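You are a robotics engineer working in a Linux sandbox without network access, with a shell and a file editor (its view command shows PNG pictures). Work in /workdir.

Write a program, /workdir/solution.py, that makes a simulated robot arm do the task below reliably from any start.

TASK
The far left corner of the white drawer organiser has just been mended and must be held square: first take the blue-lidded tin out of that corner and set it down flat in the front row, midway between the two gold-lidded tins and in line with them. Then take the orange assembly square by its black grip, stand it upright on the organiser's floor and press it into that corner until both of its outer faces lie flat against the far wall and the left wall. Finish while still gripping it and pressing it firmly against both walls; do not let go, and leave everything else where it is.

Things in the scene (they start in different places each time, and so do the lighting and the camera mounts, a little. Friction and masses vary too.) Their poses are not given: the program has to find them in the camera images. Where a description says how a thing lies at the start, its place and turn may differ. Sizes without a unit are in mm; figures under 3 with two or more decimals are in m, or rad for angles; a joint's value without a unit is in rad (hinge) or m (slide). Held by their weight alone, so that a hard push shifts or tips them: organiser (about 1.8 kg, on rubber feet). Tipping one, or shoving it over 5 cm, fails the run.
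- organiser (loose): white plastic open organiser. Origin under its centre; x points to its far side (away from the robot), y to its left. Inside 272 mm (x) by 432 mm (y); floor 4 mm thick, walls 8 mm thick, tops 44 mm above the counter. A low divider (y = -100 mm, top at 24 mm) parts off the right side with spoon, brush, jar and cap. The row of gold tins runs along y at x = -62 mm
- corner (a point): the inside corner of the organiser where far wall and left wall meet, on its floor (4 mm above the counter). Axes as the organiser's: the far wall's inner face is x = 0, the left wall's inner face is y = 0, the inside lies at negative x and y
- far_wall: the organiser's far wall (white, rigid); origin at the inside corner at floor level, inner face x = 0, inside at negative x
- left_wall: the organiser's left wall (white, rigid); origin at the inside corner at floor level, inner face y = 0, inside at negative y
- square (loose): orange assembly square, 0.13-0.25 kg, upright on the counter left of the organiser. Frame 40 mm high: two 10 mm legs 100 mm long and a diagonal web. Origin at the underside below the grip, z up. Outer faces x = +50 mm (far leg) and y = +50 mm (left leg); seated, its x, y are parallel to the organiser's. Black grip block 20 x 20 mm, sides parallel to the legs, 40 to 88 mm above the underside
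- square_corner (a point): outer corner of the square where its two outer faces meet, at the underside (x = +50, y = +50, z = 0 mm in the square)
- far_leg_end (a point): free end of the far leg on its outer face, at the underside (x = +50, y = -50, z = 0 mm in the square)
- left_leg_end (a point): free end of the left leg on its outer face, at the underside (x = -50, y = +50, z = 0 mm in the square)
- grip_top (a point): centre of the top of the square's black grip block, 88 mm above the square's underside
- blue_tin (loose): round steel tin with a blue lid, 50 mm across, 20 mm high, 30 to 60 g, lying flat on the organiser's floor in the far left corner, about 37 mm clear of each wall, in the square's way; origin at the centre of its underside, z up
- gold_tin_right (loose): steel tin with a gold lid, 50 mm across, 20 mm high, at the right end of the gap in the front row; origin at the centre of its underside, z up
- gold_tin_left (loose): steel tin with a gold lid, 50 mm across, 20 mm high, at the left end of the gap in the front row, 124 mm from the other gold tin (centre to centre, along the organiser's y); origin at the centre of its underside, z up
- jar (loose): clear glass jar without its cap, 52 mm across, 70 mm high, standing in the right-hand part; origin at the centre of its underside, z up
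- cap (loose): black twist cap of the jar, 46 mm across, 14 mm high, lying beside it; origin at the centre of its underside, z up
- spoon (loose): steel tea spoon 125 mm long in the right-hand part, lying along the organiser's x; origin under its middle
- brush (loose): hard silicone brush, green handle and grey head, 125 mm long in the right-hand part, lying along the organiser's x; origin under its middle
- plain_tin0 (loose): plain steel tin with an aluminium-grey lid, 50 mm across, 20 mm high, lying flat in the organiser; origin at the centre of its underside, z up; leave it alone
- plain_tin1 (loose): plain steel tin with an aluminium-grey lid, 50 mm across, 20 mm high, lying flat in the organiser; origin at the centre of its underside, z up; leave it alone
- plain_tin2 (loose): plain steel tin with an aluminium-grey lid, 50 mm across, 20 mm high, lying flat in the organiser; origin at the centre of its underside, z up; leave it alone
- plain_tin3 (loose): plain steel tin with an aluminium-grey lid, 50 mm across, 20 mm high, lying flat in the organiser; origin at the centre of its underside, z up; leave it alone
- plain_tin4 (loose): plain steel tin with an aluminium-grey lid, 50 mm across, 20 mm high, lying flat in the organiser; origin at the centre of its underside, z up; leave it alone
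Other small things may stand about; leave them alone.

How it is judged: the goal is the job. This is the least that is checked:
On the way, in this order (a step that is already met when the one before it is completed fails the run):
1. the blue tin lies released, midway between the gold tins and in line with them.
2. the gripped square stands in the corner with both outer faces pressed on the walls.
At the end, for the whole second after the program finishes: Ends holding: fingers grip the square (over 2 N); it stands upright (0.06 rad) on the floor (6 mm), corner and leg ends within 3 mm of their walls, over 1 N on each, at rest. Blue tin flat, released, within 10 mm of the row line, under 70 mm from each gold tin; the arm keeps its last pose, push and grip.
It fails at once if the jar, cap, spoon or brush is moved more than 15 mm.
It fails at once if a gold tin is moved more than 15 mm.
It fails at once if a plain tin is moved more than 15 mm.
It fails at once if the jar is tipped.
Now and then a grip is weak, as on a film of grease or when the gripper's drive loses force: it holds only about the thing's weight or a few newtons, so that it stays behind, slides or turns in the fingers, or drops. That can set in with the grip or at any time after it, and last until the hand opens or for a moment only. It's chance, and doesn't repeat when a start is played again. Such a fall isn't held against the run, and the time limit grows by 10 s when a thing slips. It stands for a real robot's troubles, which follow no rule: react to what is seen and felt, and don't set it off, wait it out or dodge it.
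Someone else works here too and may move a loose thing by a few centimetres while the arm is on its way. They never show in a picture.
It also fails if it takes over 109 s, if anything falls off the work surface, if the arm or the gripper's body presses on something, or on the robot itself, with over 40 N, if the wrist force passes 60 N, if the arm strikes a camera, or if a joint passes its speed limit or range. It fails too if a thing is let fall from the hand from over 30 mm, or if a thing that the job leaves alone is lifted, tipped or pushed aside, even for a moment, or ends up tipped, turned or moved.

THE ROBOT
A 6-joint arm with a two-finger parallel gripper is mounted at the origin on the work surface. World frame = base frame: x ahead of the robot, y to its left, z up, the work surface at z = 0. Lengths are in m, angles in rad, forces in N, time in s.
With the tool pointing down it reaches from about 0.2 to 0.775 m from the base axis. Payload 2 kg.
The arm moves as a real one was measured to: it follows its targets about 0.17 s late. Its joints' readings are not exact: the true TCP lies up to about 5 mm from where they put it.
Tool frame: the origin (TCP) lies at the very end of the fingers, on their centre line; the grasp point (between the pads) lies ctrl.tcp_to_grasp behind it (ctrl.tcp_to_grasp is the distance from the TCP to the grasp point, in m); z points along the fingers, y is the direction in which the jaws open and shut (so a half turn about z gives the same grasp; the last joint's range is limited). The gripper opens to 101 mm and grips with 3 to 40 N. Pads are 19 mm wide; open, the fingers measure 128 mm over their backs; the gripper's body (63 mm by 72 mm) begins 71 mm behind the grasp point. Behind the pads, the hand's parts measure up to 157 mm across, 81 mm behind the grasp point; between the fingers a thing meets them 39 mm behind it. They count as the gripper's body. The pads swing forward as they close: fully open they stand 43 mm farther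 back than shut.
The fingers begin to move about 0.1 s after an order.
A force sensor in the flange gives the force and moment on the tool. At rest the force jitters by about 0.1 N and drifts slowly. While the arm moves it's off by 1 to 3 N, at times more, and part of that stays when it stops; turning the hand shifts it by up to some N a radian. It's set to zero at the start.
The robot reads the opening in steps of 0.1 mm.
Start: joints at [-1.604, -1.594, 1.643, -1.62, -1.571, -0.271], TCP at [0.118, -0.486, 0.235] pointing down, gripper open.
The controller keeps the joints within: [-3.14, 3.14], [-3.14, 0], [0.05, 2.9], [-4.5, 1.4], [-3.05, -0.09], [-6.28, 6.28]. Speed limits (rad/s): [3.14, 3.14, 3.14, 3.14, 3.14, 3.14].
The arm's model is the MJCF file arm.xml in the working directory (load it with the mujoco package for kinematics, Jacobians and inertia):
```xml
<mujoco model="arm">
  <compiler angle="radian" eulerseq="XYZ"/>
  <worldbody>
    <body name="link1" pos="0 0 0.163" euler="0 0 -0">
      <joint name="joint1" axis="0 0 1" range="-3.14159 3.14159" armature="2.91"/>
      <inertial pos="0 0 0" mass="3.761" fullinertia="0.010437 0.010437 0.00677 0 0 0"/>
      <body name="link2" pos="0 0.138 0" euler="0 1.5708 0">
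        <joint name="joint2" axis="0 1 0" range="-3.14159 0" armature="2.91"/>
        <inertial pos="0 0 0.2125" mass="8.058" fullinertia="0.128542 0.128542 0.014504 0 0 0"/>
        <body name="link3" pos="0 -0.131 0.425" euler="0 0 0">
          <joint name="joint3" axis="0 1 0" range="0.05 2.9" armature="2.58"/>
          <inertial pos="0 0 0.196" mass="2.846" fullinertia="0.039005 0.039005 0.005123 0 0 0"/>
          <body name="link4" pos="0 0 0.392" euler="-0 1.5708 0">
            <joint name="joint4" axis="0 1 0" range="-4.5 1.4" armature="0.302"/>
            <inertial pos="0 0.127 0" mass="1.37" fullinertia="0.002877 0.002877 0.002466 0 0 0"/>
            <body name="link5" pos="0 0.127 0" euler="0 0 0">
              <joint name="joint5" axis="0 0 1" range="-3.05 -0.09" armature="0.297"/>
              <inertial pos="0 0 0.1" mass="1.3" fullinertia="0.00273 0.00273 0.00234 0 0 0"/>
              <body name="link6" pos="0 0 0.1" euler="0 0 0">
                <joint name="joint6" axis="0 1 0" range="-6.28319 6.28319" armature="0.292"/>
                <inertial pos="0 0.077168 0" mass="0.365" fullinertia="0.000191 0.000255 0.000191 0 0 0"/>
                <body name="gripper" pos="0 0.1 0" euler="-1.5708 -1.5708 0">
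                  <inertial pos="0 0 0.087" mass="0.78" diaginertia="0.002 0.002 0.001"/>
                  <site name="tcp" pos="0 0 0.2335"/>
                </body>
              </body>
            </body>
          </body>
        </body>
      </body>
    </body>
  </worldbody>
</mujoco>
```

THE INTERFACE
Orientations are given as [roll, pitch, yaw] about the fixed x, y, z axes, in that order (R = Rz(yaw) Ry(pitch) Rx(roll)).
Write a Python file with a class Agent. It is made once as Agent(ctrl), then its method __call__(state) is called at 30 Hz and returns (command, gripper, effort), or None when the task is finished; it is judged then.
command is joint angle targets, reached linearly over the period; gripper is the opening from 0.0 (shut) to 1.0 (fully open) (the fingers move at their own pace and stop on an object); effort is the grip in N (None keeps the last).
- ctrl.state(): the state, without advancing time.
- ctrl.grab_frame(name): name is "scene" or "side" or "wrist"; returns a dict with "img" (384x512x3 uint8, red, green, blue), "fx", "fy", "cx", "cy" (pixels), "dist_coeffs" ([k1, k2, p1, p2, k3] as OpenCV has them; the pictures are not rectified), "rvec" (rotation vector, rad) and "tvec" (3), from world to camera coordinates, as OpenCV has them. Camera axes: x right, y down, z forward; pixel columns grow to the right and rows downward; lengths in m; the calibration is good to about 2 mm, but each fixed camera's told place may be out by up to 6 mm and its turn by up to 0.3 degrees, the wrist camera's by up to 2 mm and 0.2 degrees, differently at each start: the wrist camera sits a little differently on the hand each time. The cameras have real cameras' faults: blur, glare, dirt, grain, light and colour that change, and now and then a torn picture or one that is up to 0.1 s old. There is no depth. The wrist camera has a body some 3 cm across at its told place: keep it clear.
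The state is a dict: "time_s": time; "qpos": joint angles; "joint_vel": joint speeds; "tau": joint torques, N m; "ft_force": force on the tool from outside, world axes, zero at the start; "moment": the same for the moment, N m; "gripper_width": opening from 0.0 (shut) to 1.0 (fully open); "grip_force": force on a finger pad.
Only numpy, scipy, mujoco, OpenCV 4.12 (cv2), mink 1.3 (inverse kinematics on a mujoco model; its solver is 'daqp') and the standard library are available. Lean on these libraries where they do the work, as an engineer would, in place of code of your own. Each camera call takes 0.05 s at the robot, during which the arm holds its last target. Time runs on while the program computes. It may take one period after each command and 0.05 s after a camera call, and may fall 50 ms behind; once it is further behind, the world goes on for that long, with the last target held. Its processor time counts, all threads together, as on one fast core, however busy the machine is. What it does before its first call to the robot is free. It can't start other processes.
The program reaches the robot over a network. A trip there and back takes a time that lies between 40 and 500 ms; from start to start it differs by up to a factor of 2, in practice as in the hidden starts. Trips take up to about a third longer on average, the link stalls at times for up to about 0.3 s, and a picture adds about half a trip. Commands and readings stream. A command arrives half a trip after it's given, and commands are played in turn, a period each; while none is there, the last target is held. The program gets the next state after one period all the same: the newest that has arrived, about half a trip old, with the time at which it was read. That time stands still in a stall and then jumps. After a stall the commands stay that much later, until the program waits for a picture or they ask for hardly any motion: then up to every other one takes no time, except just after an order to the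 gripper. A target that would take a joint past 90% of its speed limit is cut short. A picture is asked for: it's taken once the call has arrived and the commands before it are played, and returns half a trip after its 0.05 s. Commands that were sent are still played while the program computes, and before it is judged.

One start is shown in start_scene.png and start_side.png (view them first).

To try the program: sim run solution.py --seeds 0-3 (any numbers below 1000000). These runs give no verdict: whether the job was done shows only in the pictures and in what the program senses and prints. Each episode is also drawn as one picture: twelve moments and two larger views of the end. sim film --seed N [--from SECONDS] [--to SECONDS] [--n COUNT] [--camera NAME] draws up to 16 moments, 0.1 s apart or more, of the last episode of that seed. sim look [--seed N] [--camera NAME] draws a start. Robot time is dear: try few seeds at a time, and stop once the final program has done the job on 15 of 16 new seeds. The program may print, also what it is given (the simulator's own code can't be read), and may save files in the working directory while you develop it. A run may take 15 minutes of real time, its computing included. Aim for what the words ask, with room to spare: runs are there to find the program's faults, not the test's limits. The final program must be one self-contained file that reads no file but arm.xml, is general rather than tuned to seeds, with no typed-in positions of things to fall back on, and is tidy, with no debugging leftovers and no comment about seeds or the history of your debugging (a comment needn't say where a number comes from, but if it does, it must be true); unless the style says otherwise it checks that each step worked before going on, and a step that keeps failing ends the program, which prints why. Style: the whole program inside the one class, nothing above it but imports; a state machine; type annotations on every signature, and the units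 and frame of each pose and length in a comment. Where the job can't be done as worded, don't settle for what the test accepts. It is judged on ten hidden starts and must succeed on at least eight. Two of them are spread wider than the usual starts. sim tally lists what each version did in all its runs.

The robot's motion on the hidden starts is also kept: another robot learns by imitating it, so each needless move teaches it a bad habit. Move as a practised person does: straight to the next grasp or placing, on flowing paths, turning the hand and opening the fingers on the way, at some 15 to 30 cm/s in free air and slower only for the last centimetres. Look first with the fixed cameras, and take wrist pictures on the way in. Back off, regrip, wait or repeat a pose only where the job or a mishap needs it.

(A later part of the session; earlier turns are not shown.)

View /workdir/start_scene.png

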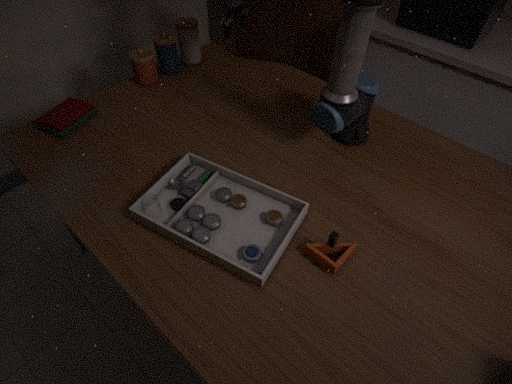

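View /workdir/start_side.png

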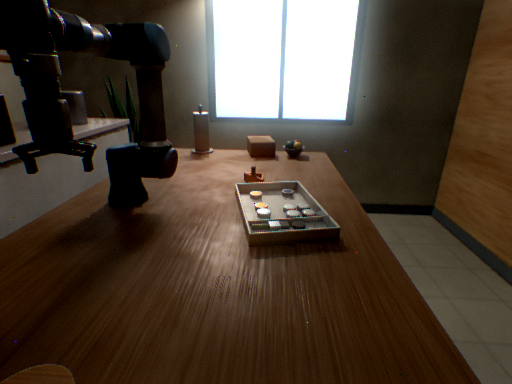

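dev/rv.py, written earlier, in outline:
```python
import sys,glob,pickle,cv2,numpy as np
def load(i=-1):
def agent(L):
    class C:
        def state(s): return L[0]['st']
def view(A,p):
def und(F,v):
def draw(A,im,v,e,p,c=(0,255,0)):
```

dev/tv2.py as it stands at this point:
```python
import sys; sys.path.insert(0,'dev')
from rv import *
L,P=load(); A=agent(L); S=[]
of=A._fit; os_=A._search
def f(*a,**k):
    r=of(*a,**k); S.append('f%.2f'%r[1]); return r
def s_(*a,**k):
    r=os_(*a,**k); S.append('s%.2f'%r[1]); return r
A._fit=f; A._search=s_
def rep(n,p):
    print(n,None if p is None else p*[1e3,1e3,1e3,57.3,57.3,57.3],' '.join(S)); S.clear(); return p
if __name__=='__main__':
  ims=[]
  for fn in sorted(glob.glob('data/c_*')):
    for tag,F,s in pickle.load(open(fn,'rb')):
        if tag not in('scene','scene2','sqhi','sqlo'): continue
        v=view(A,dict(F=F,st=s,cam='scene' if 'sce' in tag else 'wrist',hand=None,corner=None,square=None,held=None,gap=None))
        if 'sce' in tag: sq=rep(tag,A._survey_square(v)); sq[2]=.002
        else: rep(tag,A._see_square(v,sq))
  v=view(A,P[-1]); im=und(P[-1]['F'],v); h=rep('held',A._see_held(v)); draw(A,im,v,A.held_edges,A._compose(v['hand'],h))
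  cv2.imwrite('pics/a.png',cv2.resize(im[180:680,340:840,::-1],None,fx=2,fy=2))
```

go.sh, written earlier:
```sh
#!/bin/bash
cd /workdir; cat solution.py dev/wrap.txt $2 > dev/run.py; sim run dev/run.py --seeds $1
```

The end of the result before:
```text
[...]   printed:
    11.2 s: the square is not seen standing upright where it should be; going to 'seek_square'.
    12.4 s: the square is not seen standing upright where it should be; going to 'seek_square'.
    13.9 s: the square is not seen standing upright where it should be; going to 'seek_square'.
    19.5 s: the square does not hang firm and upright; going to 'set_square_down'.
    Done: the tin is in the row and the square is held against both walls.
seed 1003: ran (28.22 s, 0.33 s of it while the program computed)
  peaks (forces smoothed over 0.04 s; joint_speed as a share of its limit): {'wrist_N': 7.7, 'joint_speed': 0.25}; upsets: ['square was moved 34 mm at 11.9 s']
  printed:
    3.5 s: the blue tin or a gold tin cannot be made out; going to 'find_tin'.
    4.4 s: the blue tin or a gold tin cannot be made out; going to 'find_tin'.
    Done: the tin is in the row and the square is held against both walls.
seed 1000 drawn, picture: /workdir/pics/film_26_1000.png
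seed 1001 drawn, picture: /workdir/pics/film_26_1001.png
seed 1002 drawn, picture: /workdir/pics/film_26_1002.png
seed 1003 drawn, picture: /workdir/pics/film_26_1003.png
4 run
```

```bash
cd /workdir; cat > dev/hook.txt <<'E'
def HOOK(s,r):
    return None if s.name=='lower_square' or s.name=='set_square_down' or (s.name=='pick_tin' and len(s.P)>2) else r
E
dev/go.sh 1002-1003 dev/hook.txt; python - <<'E'
import sys; sys.path.insert(0,'dev')
from rv import *
ims=[]
for k in(-1,-2):
    L,P=load(k); w=[p for p in P if p['cam']=='wrist']; print([p['name'] for p in w])
    ims+= [p['F']['img'] for p in (w if len(w)<4 else w[2:])]
ims=(ims+[ims[0]*0]*12)[:12]
cv2.imwrite('pics/a.png',np.vstack([np.hstack(ims[i:i+4]) for i in(0,4,8)])[...,::-1])
E
```

View /workdir/pics/a.png

```text
seed 1002: ran (16.86 s, 0.26 s of it while the program computed)
  peaks (forces smoothed over 0.04 s; joint_speed as a share of its limit): {'wrist_N': 3.97, 'joint_speed': 0.31}
  printed:
      check_tin [-0.8, -0.4, 0.0, 0.0, 0.0, -0.0] ['s0.79', 'f1.00']
      carry_square [-1.2, -3.5, -50.9, -3.6, -0.0, -0.1] ['s0.33', 'f0.76']
    15.3 s: the square does not hang firm and upright; going to 'set_square_down'.
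    survey@0.0 find_tin@0.3 pick_tin@3.9 place_tin@5.8 check_tin@7.7 find_square@9.3 pick_square@11.2 carry_square@12.9 set_square_down@15.3
    ey_:0.55 ey_:0.06 cor:1.00 tin:1.00 tin:1.00 tin:1.00 cor:1.00 tin:1.00 tin:0.96 tin:1.00 squ:0.66 cor:0.93 hel:0.76
    data/r_1799221653116_409.pkl
seed 1003: ran (6.92 s, 0.14 s of it while the program computed)
  peaks (forces smoothed over 0.04 s; joint_speed as a share of its limit): {'wrist_N': 0.84, 'joint_speed': 0.25}
  printed:
      find_tin _see_tin gold None s0.38 f0.00
    3.5 s: the blue tin or a gold tin cannot be made out; going to 'find_tin'.
      find_tin _see_tin gold None s0.38 f0.00
    4.4 s: the blue tin or a gold tin cannot be made out; going to 'find_tin'.
    survey@0.0 find_tin@0.3 find_tin@3.5 find_tin@4.4 pick_tin@5.5
    ey_:0.54 ey_:0.02 cor:1.00 tin:0.88 tin:0.00 tin:1.00 cor:1.00 tin:0.83 tin:0.00 tin:1.00 cor:1.00 tin:0.88 tin:1.00 tin:1.00
    data/r_1799221624102_131.pkl
seed 1002 drawn, picture: /workdir/pics/film_28_1002.png
seed 1003 drawn, picture: /workdir/pics/film_28_1003.png
2 run
['find_tin', 'check_tin', 'find_square', 'carry_square']
['find_tin', 'find_tin', 'find_tin']
```

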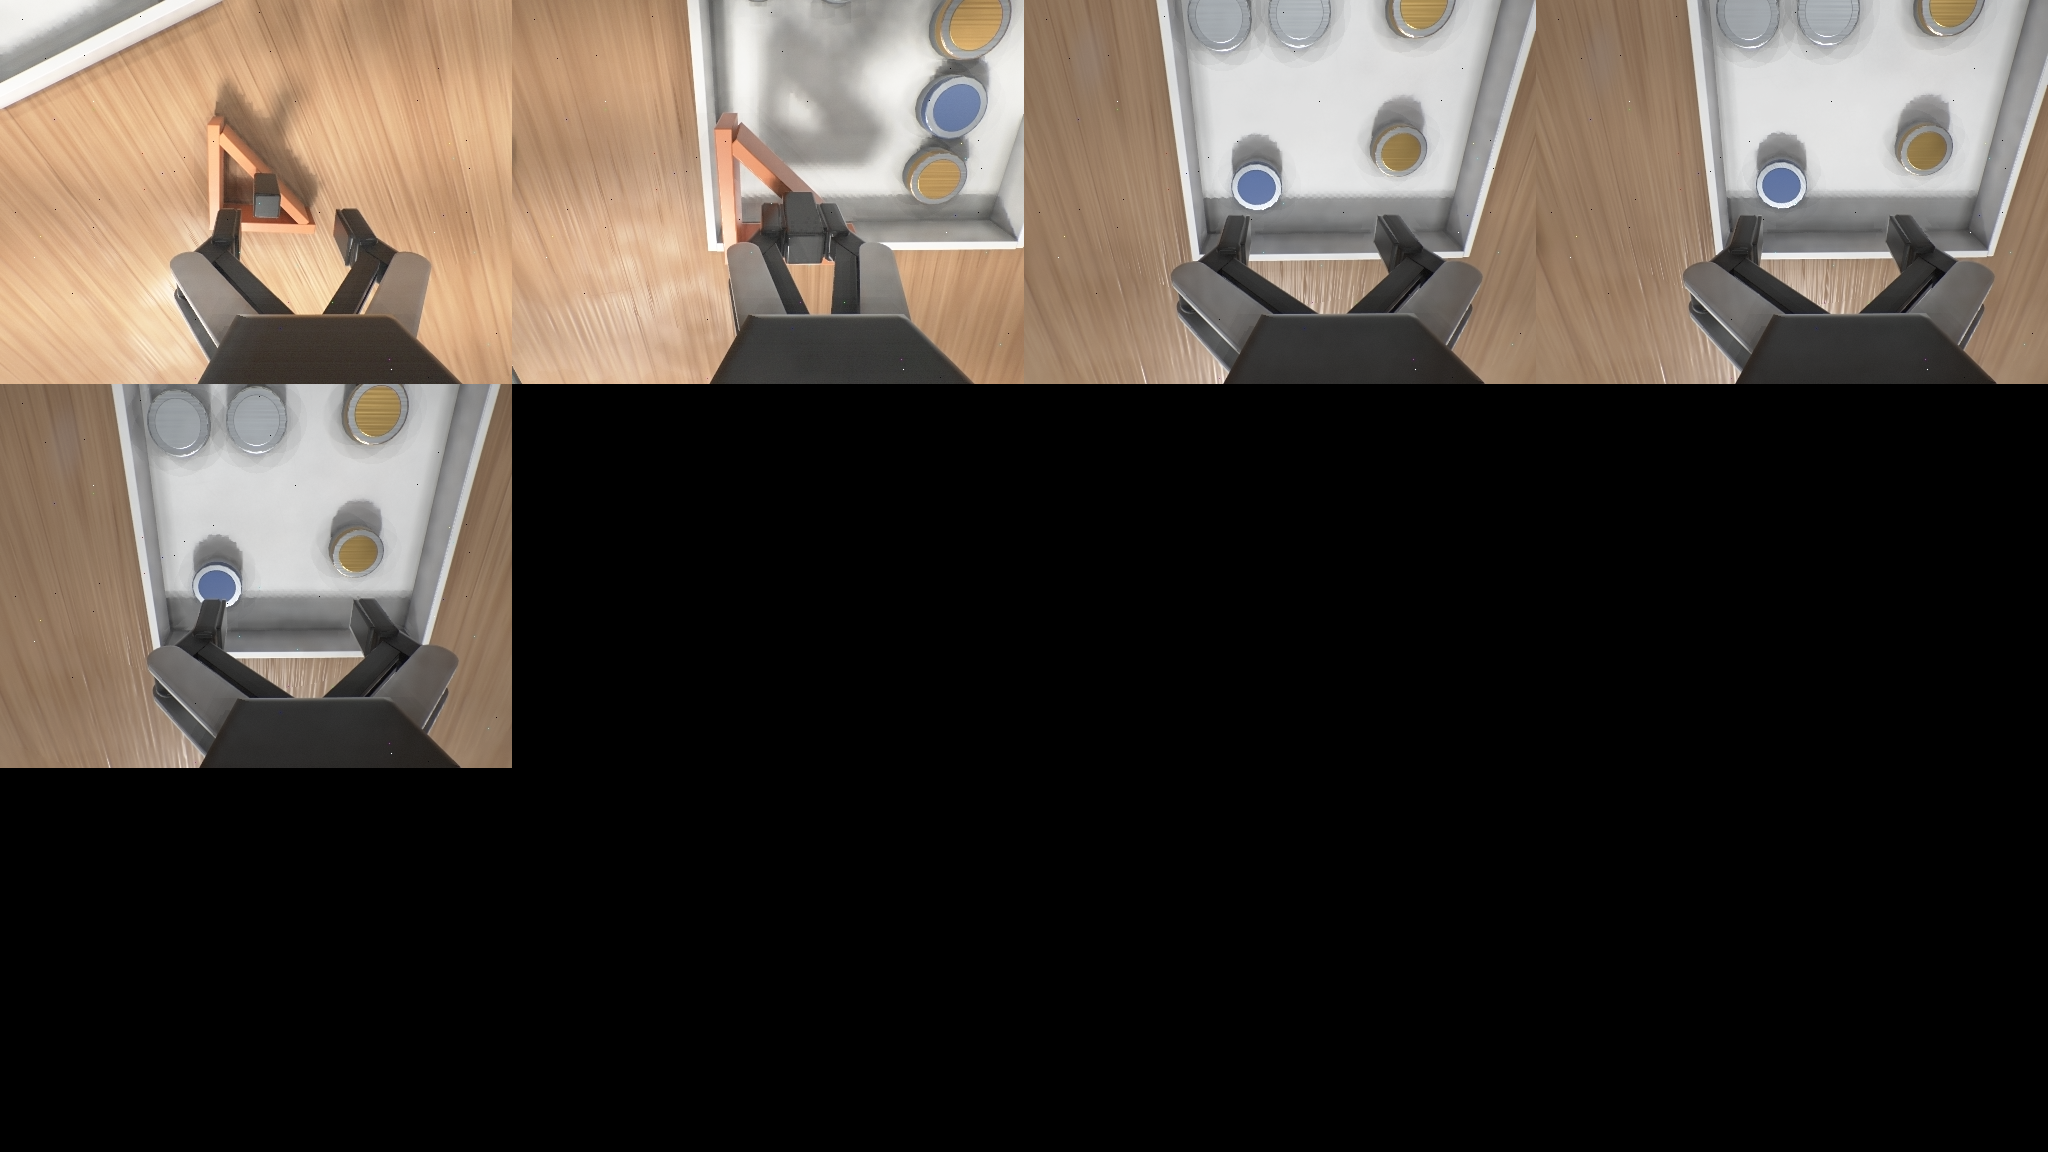

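```bash
cd /workdir; python - <<'E'
import sys; sys.path.insert(0,'dev')
from tv2 import *
L,P=load(-1); rows=[]
for p in P[3:5]:
    v=view(A,p); im=und(p['F'],v)
    if p['name']=='find_square': draw(A,im,v,A.top_edges,rep('sq',A._see_square(v,p['square'])))
    else: draw(A,im,v,A.held_edges,A._compose(v['hand'],rep('h',A._see_held(v))))
    r=[cv2.resize(im[200:580,360:720,::-1],None,fx=1.5,fy=1.5)]
    for k in('face','orange'):
        m=v[k][100:290,180:360]; r.append(cv2.cvtColor(cv2.resize(np.clip(m*220+30,0,255).astype(np.uint8),None,fx=3,fy=3),cv2.COLOR_GRAY2BGR))
    rows.append(np.hstack(r))
cv2.imwrite('pics/a.png',np.vstack(rows))
E
```

View /workdir/pics/a.png

```text
sq [452.56 330.15   3.12   0.     0.   -28.33] s0.37 s0.35 f0.66
h [ -1.16  -3.54 -50.9   -3.63  -0.01  -0.14] s0.33 f0.76
```

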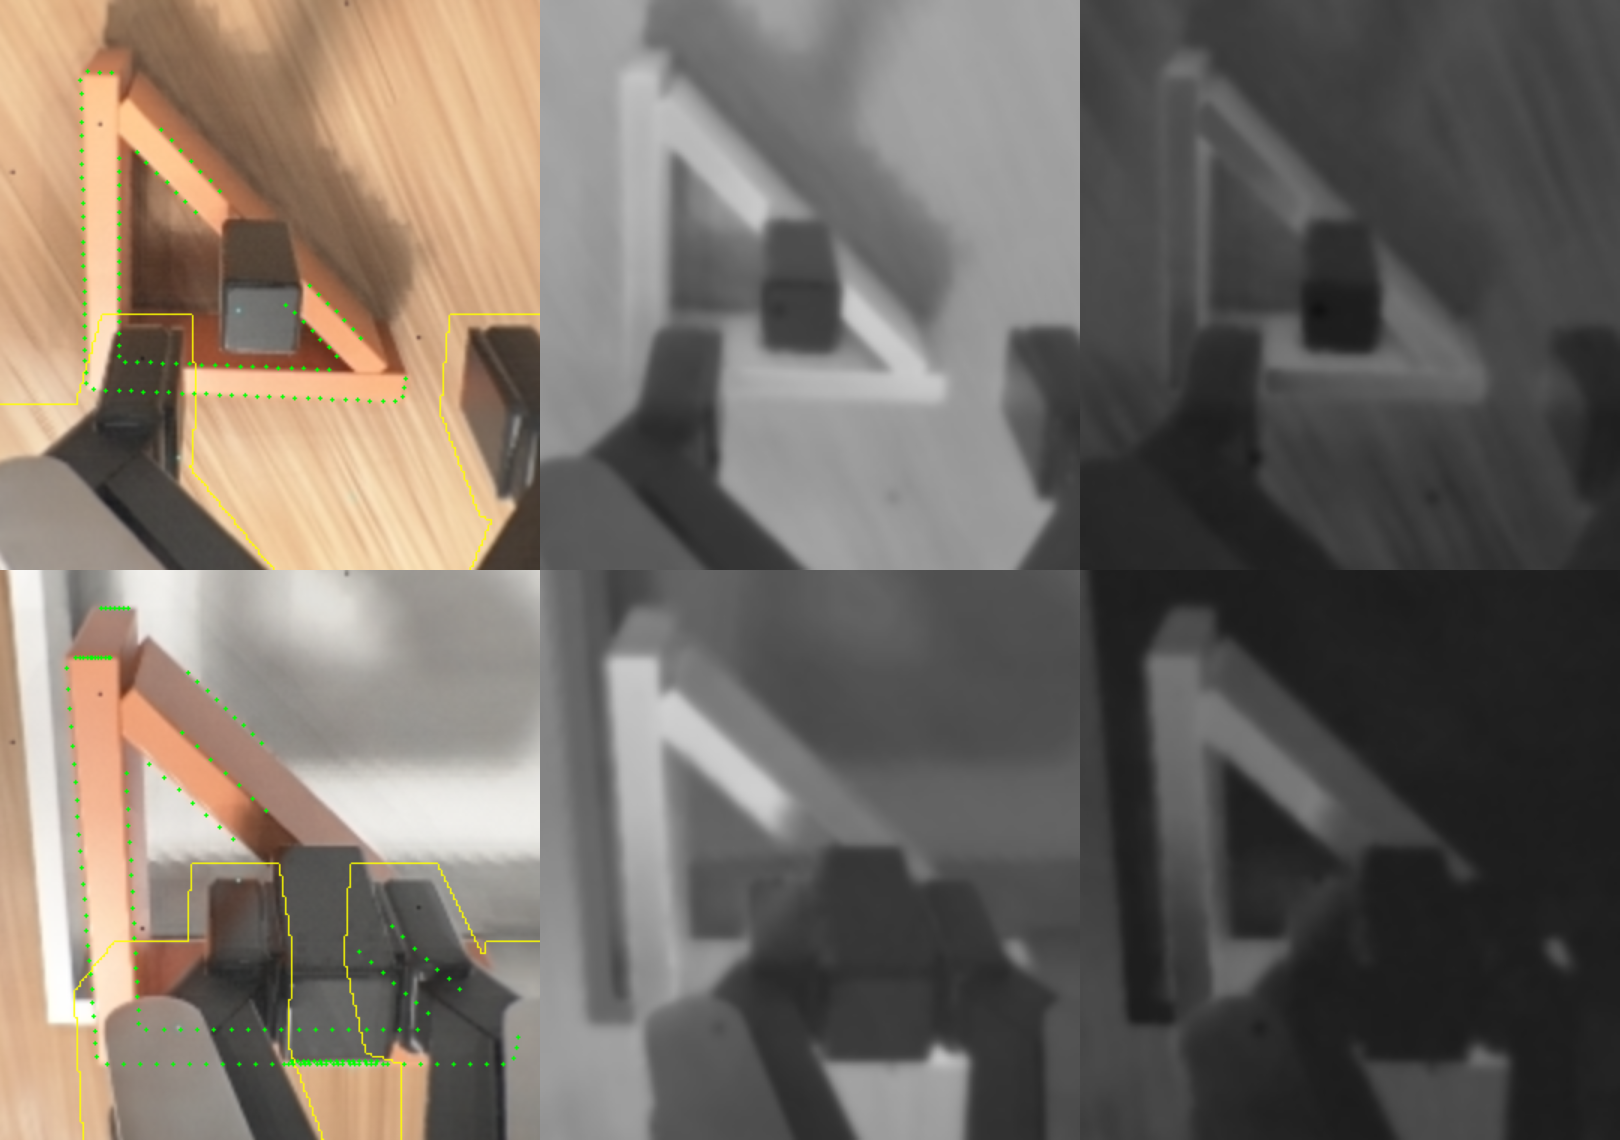

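```bash
cd /workdir; python - <<'E'
import sys; sys.path.insert(0,'dev')
from rv import *
L,P=load(-1); table([l for l in L if l['st']['time_s']>12.4],('pick_square','carry_square'),2)
E
sim film --seed 1002 --from 12.6 --to 15.1 --n 12 --camera wrist
```

View /workdir/pics/film_26_1002.png

```text
12.42 pick_square  cmd [-210.28  158.25   41.  ] meas [-210.35  158.21   47.51] F [-0.5  -1.07 -0.2 ] M [ 0.18 -0.21 -0.13] w 55.0 g 0.0
12.48 pick_square  cmd [-210.28  158.25   41.  ] meas [-210.29  158.23   44.81] F [-0.91 -0.61 -0.11] M [ 0.21 -0.18 -0.09] w 55.0 g 0.0
12.55 pick_square  cmd [-210.28  158.25   41.  ] meas [-210.33  158.2    42.92] F [-1.06 -1.65  0.24] M [ 0.09 -0.13 -0.18] w 55.0 g 0.0
12.62 pick_square  cmd [-210.28  158.25   41.  ] meas [-210.32  158.23   41.95] F [-0.7  -1.46  0.42] M [ 0.26 -0.23 -0.19] w 54.6 g 0.0
12.68 pick_square  cmd [-210.28  158.25   41.  ] meas [-210.31  158.24   41.45] F [-0.64 -1.51  0.56] M [ 0.2  -0.25 -0.08] w 46.8 g 0.0
12.75 pick_square  cmd [-210.28  158.25   41.  ] meas [-210.31  158.23   41.16] F [-1.21 -1.38  0.46] M [ 0.23 -0.18 -0.14] w 38.3 g 0.0
12.81 pick_square  cmd [-210.28  158.25   41.  ] meas [-210.3   158.26   41.09] F [-0.88 -1.39  0.36] M [ 0.19 -0.3  -0.19] w 30.9 g 0.0
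12.88 pick_square  cmd [-210.28  158.25   41.  ] meas [-210.31  158.24   41.03] F [-0.97 -1.22  0.66] M [ 0.17 -0.23 -0.17] w 22.4 g 0.0
12.94 carry_square cmd [-210.28  158.25   41.56] meas [-210.11  158.35   41.27] F [-0.7  -1.42  2.35] M [-0.23 -0.67 -0.23] w 19.2 g 35.9
13.02 carry_square cmd [-210.28  158.25   43.79] meas [-210.12  158.33   41.24] F [-1.18 -1.38  3.92] M [-0.5   0.37 -0.25] w 19.2 g 36.0
13.07 carry_square cmd [-210.28  158.25   49.03] meas [-210.13  158.31   41.24] F [-1.08 -1.57  3.53] M [-0.53  0.44 -0.23] w 19.2 g 36.0
13.15 carry_square cmd [-210.28  158.25   57.9 ] meas [-210.1   158.3    41.27] F [-1.11 -1.46  3.64] M [-0.51  0.46 -0.17] w 19.2 g 36.0
13.22 carry_square cmd [-210.28  158.25   69.79] meas [-210.11  158.29   41.29] F [-0.23 -1.04  1.39] M [ 0.16 -1.88  0.03] w 19.2 g 35.8
13.28 carry_square cmd [-210.07  157.92   82.17] meas [-210.36  158.2    41.54] F [-0.84 -1.37 -1.54] M [ 0.14  0.16 -0.19] w 19.2 g 35.5
13.34 carry_square cmd [-209.12  156.47   92.25] meas [-210.52  158.14   42.75] F [-1.17 -1.05 -2.7 ] M [ 0.21  0.11 -0.12] w 19.2 g 35.5
13.41 carry_square cmd [-206.92  153.13   99.06] meas [-210.57  158.1    46.15] F [-1.29 -1.95 -2.48] M [ 0.09  0.08 -0.2 ] w 19.2 g 35.5
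13.48 carry_square cmd [-203.23  147.53  103.02] meas [-210.57  158.1    53.26] F [-1.41 -1.7  -2.99] M [ 0.22  0.11 -0.12] w 19.2 g 35.5
13.54 carry_square cmd [-197.83  139.32  104.68] meas [-210.42  158.14   61.21] F [-1.8  -1.44 -2.42] M [ 0.29  0.17 -0.23] w 19.2 g 35.5
13.62 carry_square cmd [-190.56  128.28  105.  ] meas [-210.    157.89   73.02] F [-0.87 -0.9  -1.84] M [ 0.55  0.29 -0.09] w 19.2 g 35.5
13.68 carry_square cmd [-181.76  114.9   105.  ] meas [-209.15  156.93   83.17] F [-1.54 -0.51 -2.08] M [ 0.94  0.5  -0.13] w 19.2 g 35.5
13.75 carry_square cmd [-172.16  100.32  105.  ] meas [-207.54  154.58   91.45] F [-1.89 -0.98 -2.1 ] M [ 1.1   0.75 -0.15] w 19.2 g 35.5
13.82 carry_square cmd [-162.42   85.52  105.  ] meas [-204.74  150.33   97.46] F [-1.67 -0.78 -1.91] M [ 1.33  0.83 -0.08] w 19.2 g 35.5
13.88 carry_square cmd [-152.67   70.72  105.  ] meas [-200.51  143.84  101.14] F [-2.56 -0.57 -0.93] M [ 1.4   0.98 -0.13] w 19.2 g 35.5
13.95 carry_square cmd [-142.93   55.92  105.  ] meas [-194.61  134.9   103.11] F [-2.97 -1.23 -2.02] M [ 1.3   0.88 -0.2 ] w 19.2 g 35.5
14.01 carry_square cmd [-133.19   41.12  105.  ] meas [-188.2   125.19  103.98] F [-1.07 -0.09 -1.46] M [ 1.15  0.64 -0.16] w 19.2 g 35.5
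14.07 carry_square cmd [-123.45   26.32  105.  ] meas [-179.76  112.48  104.44] F [-0.87  1.66 -1.2 ] M [ 0.7   0.38 -0.06] w 19.2 g 35.5
14.15 carry_square cmd [-113.7    11.52  105.  ] meas [-169.42   96.98  104.74] F [-1.67  0.33 -3.1 ] M [ 0.35  0.22 -0.2 ] w 19.2 g 35.5
14.22 carry_square cmd [-103.96   -3.29  105.  ] meas [-159.92   82.61  104.83] F [-0.91  0.33 -0.06] M [0.85 2.4  0.01] w 19.2 g 35.5
14.28 carry_square cmd [-94.27 -18.01 105.  ] meas [-150.29   68.06  104.9 ] F [-0.52 -0.85 -0.55] M [ 0.61 -0.04 -0.06] w 19.7 g 11.4
14.35 carry_square cmd [-85.16 -31.86 105.  ] meas [-140.64   53.34  104.88] F [ 1.05  0.13 -0.8 ] M [ 0.78 -0.65 -0.11] w 18.9 g 45.2
14.42 carry_square cmd [-77.36 -43.71 105.  ] meas [-130.92   38.59  104.86] F [-0.34 -1.36 -2.39] M [ 0.15  0.09 -0.12] w 18.9 g 45.2
14.48 carry_square cmd [-71.38 -52.79 105.  ] meas [-121.22   23.85  104.82] F [-0.22  0.69 -0.88] M [ 0.1  -0.02 -0.09] w 18.9 g 45.2
14.55 carry_square cmd [-67.29 -59.   105.  ] meas [-111.48    9.1   104.87] F [-0.99 -0.87 -0.78] M [ 0.05 -0.07 -0.09] w 18.9 g 45.2
14.62 carry_square cmd [-65.03 -62.43 105.  ] meas [-101.81   -5.57  104.92] F [-1.02 -0.87 -3.1 ] M [-0.22 -0.18 -0.07] w 18.9 g 45.2
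14.68 carry_square cmd [-64.19 -63.72 105.  ] meas [-92.63 -19.63 104.9 ] F [-0.26 -2.24 -1.96] M [-0.62 -0.52 -0.01] w 18.9 g 45.2
14.75 carry_square cmd [-64. -64. 105.] meas [-84.36 -32.37 104.85] F [-0.29 -2.11 -1.91] M [-1.03 -0.73 -0.01] w 18.9 g 45.2
14.82 carry_square cmd [-64. -64. 105.] meas [-77.42 -43.12 104.85] F [-0.02 -1.84 -1.6 ] M [-1.25 -1.03 -0.12] w 18.9 g 45.2
14.88 carry_square cmd [-64. -64. 105.] meas [-72.15 -51.37 104.83] F [ 0.17  0.03 -2.48] M [-1.28 -0.88  0.04] w 18.9 g 45.2
14.94 carry_square cmd [-64. -64. 105.] meas [-68.88 -56.51 104.82] F [ 0.05 -1.11 -2.43] M [-1.2  -0.76 -0.02] w 18.9 g 45.2
picture: /workdir/pics/part_2_1002.png
```

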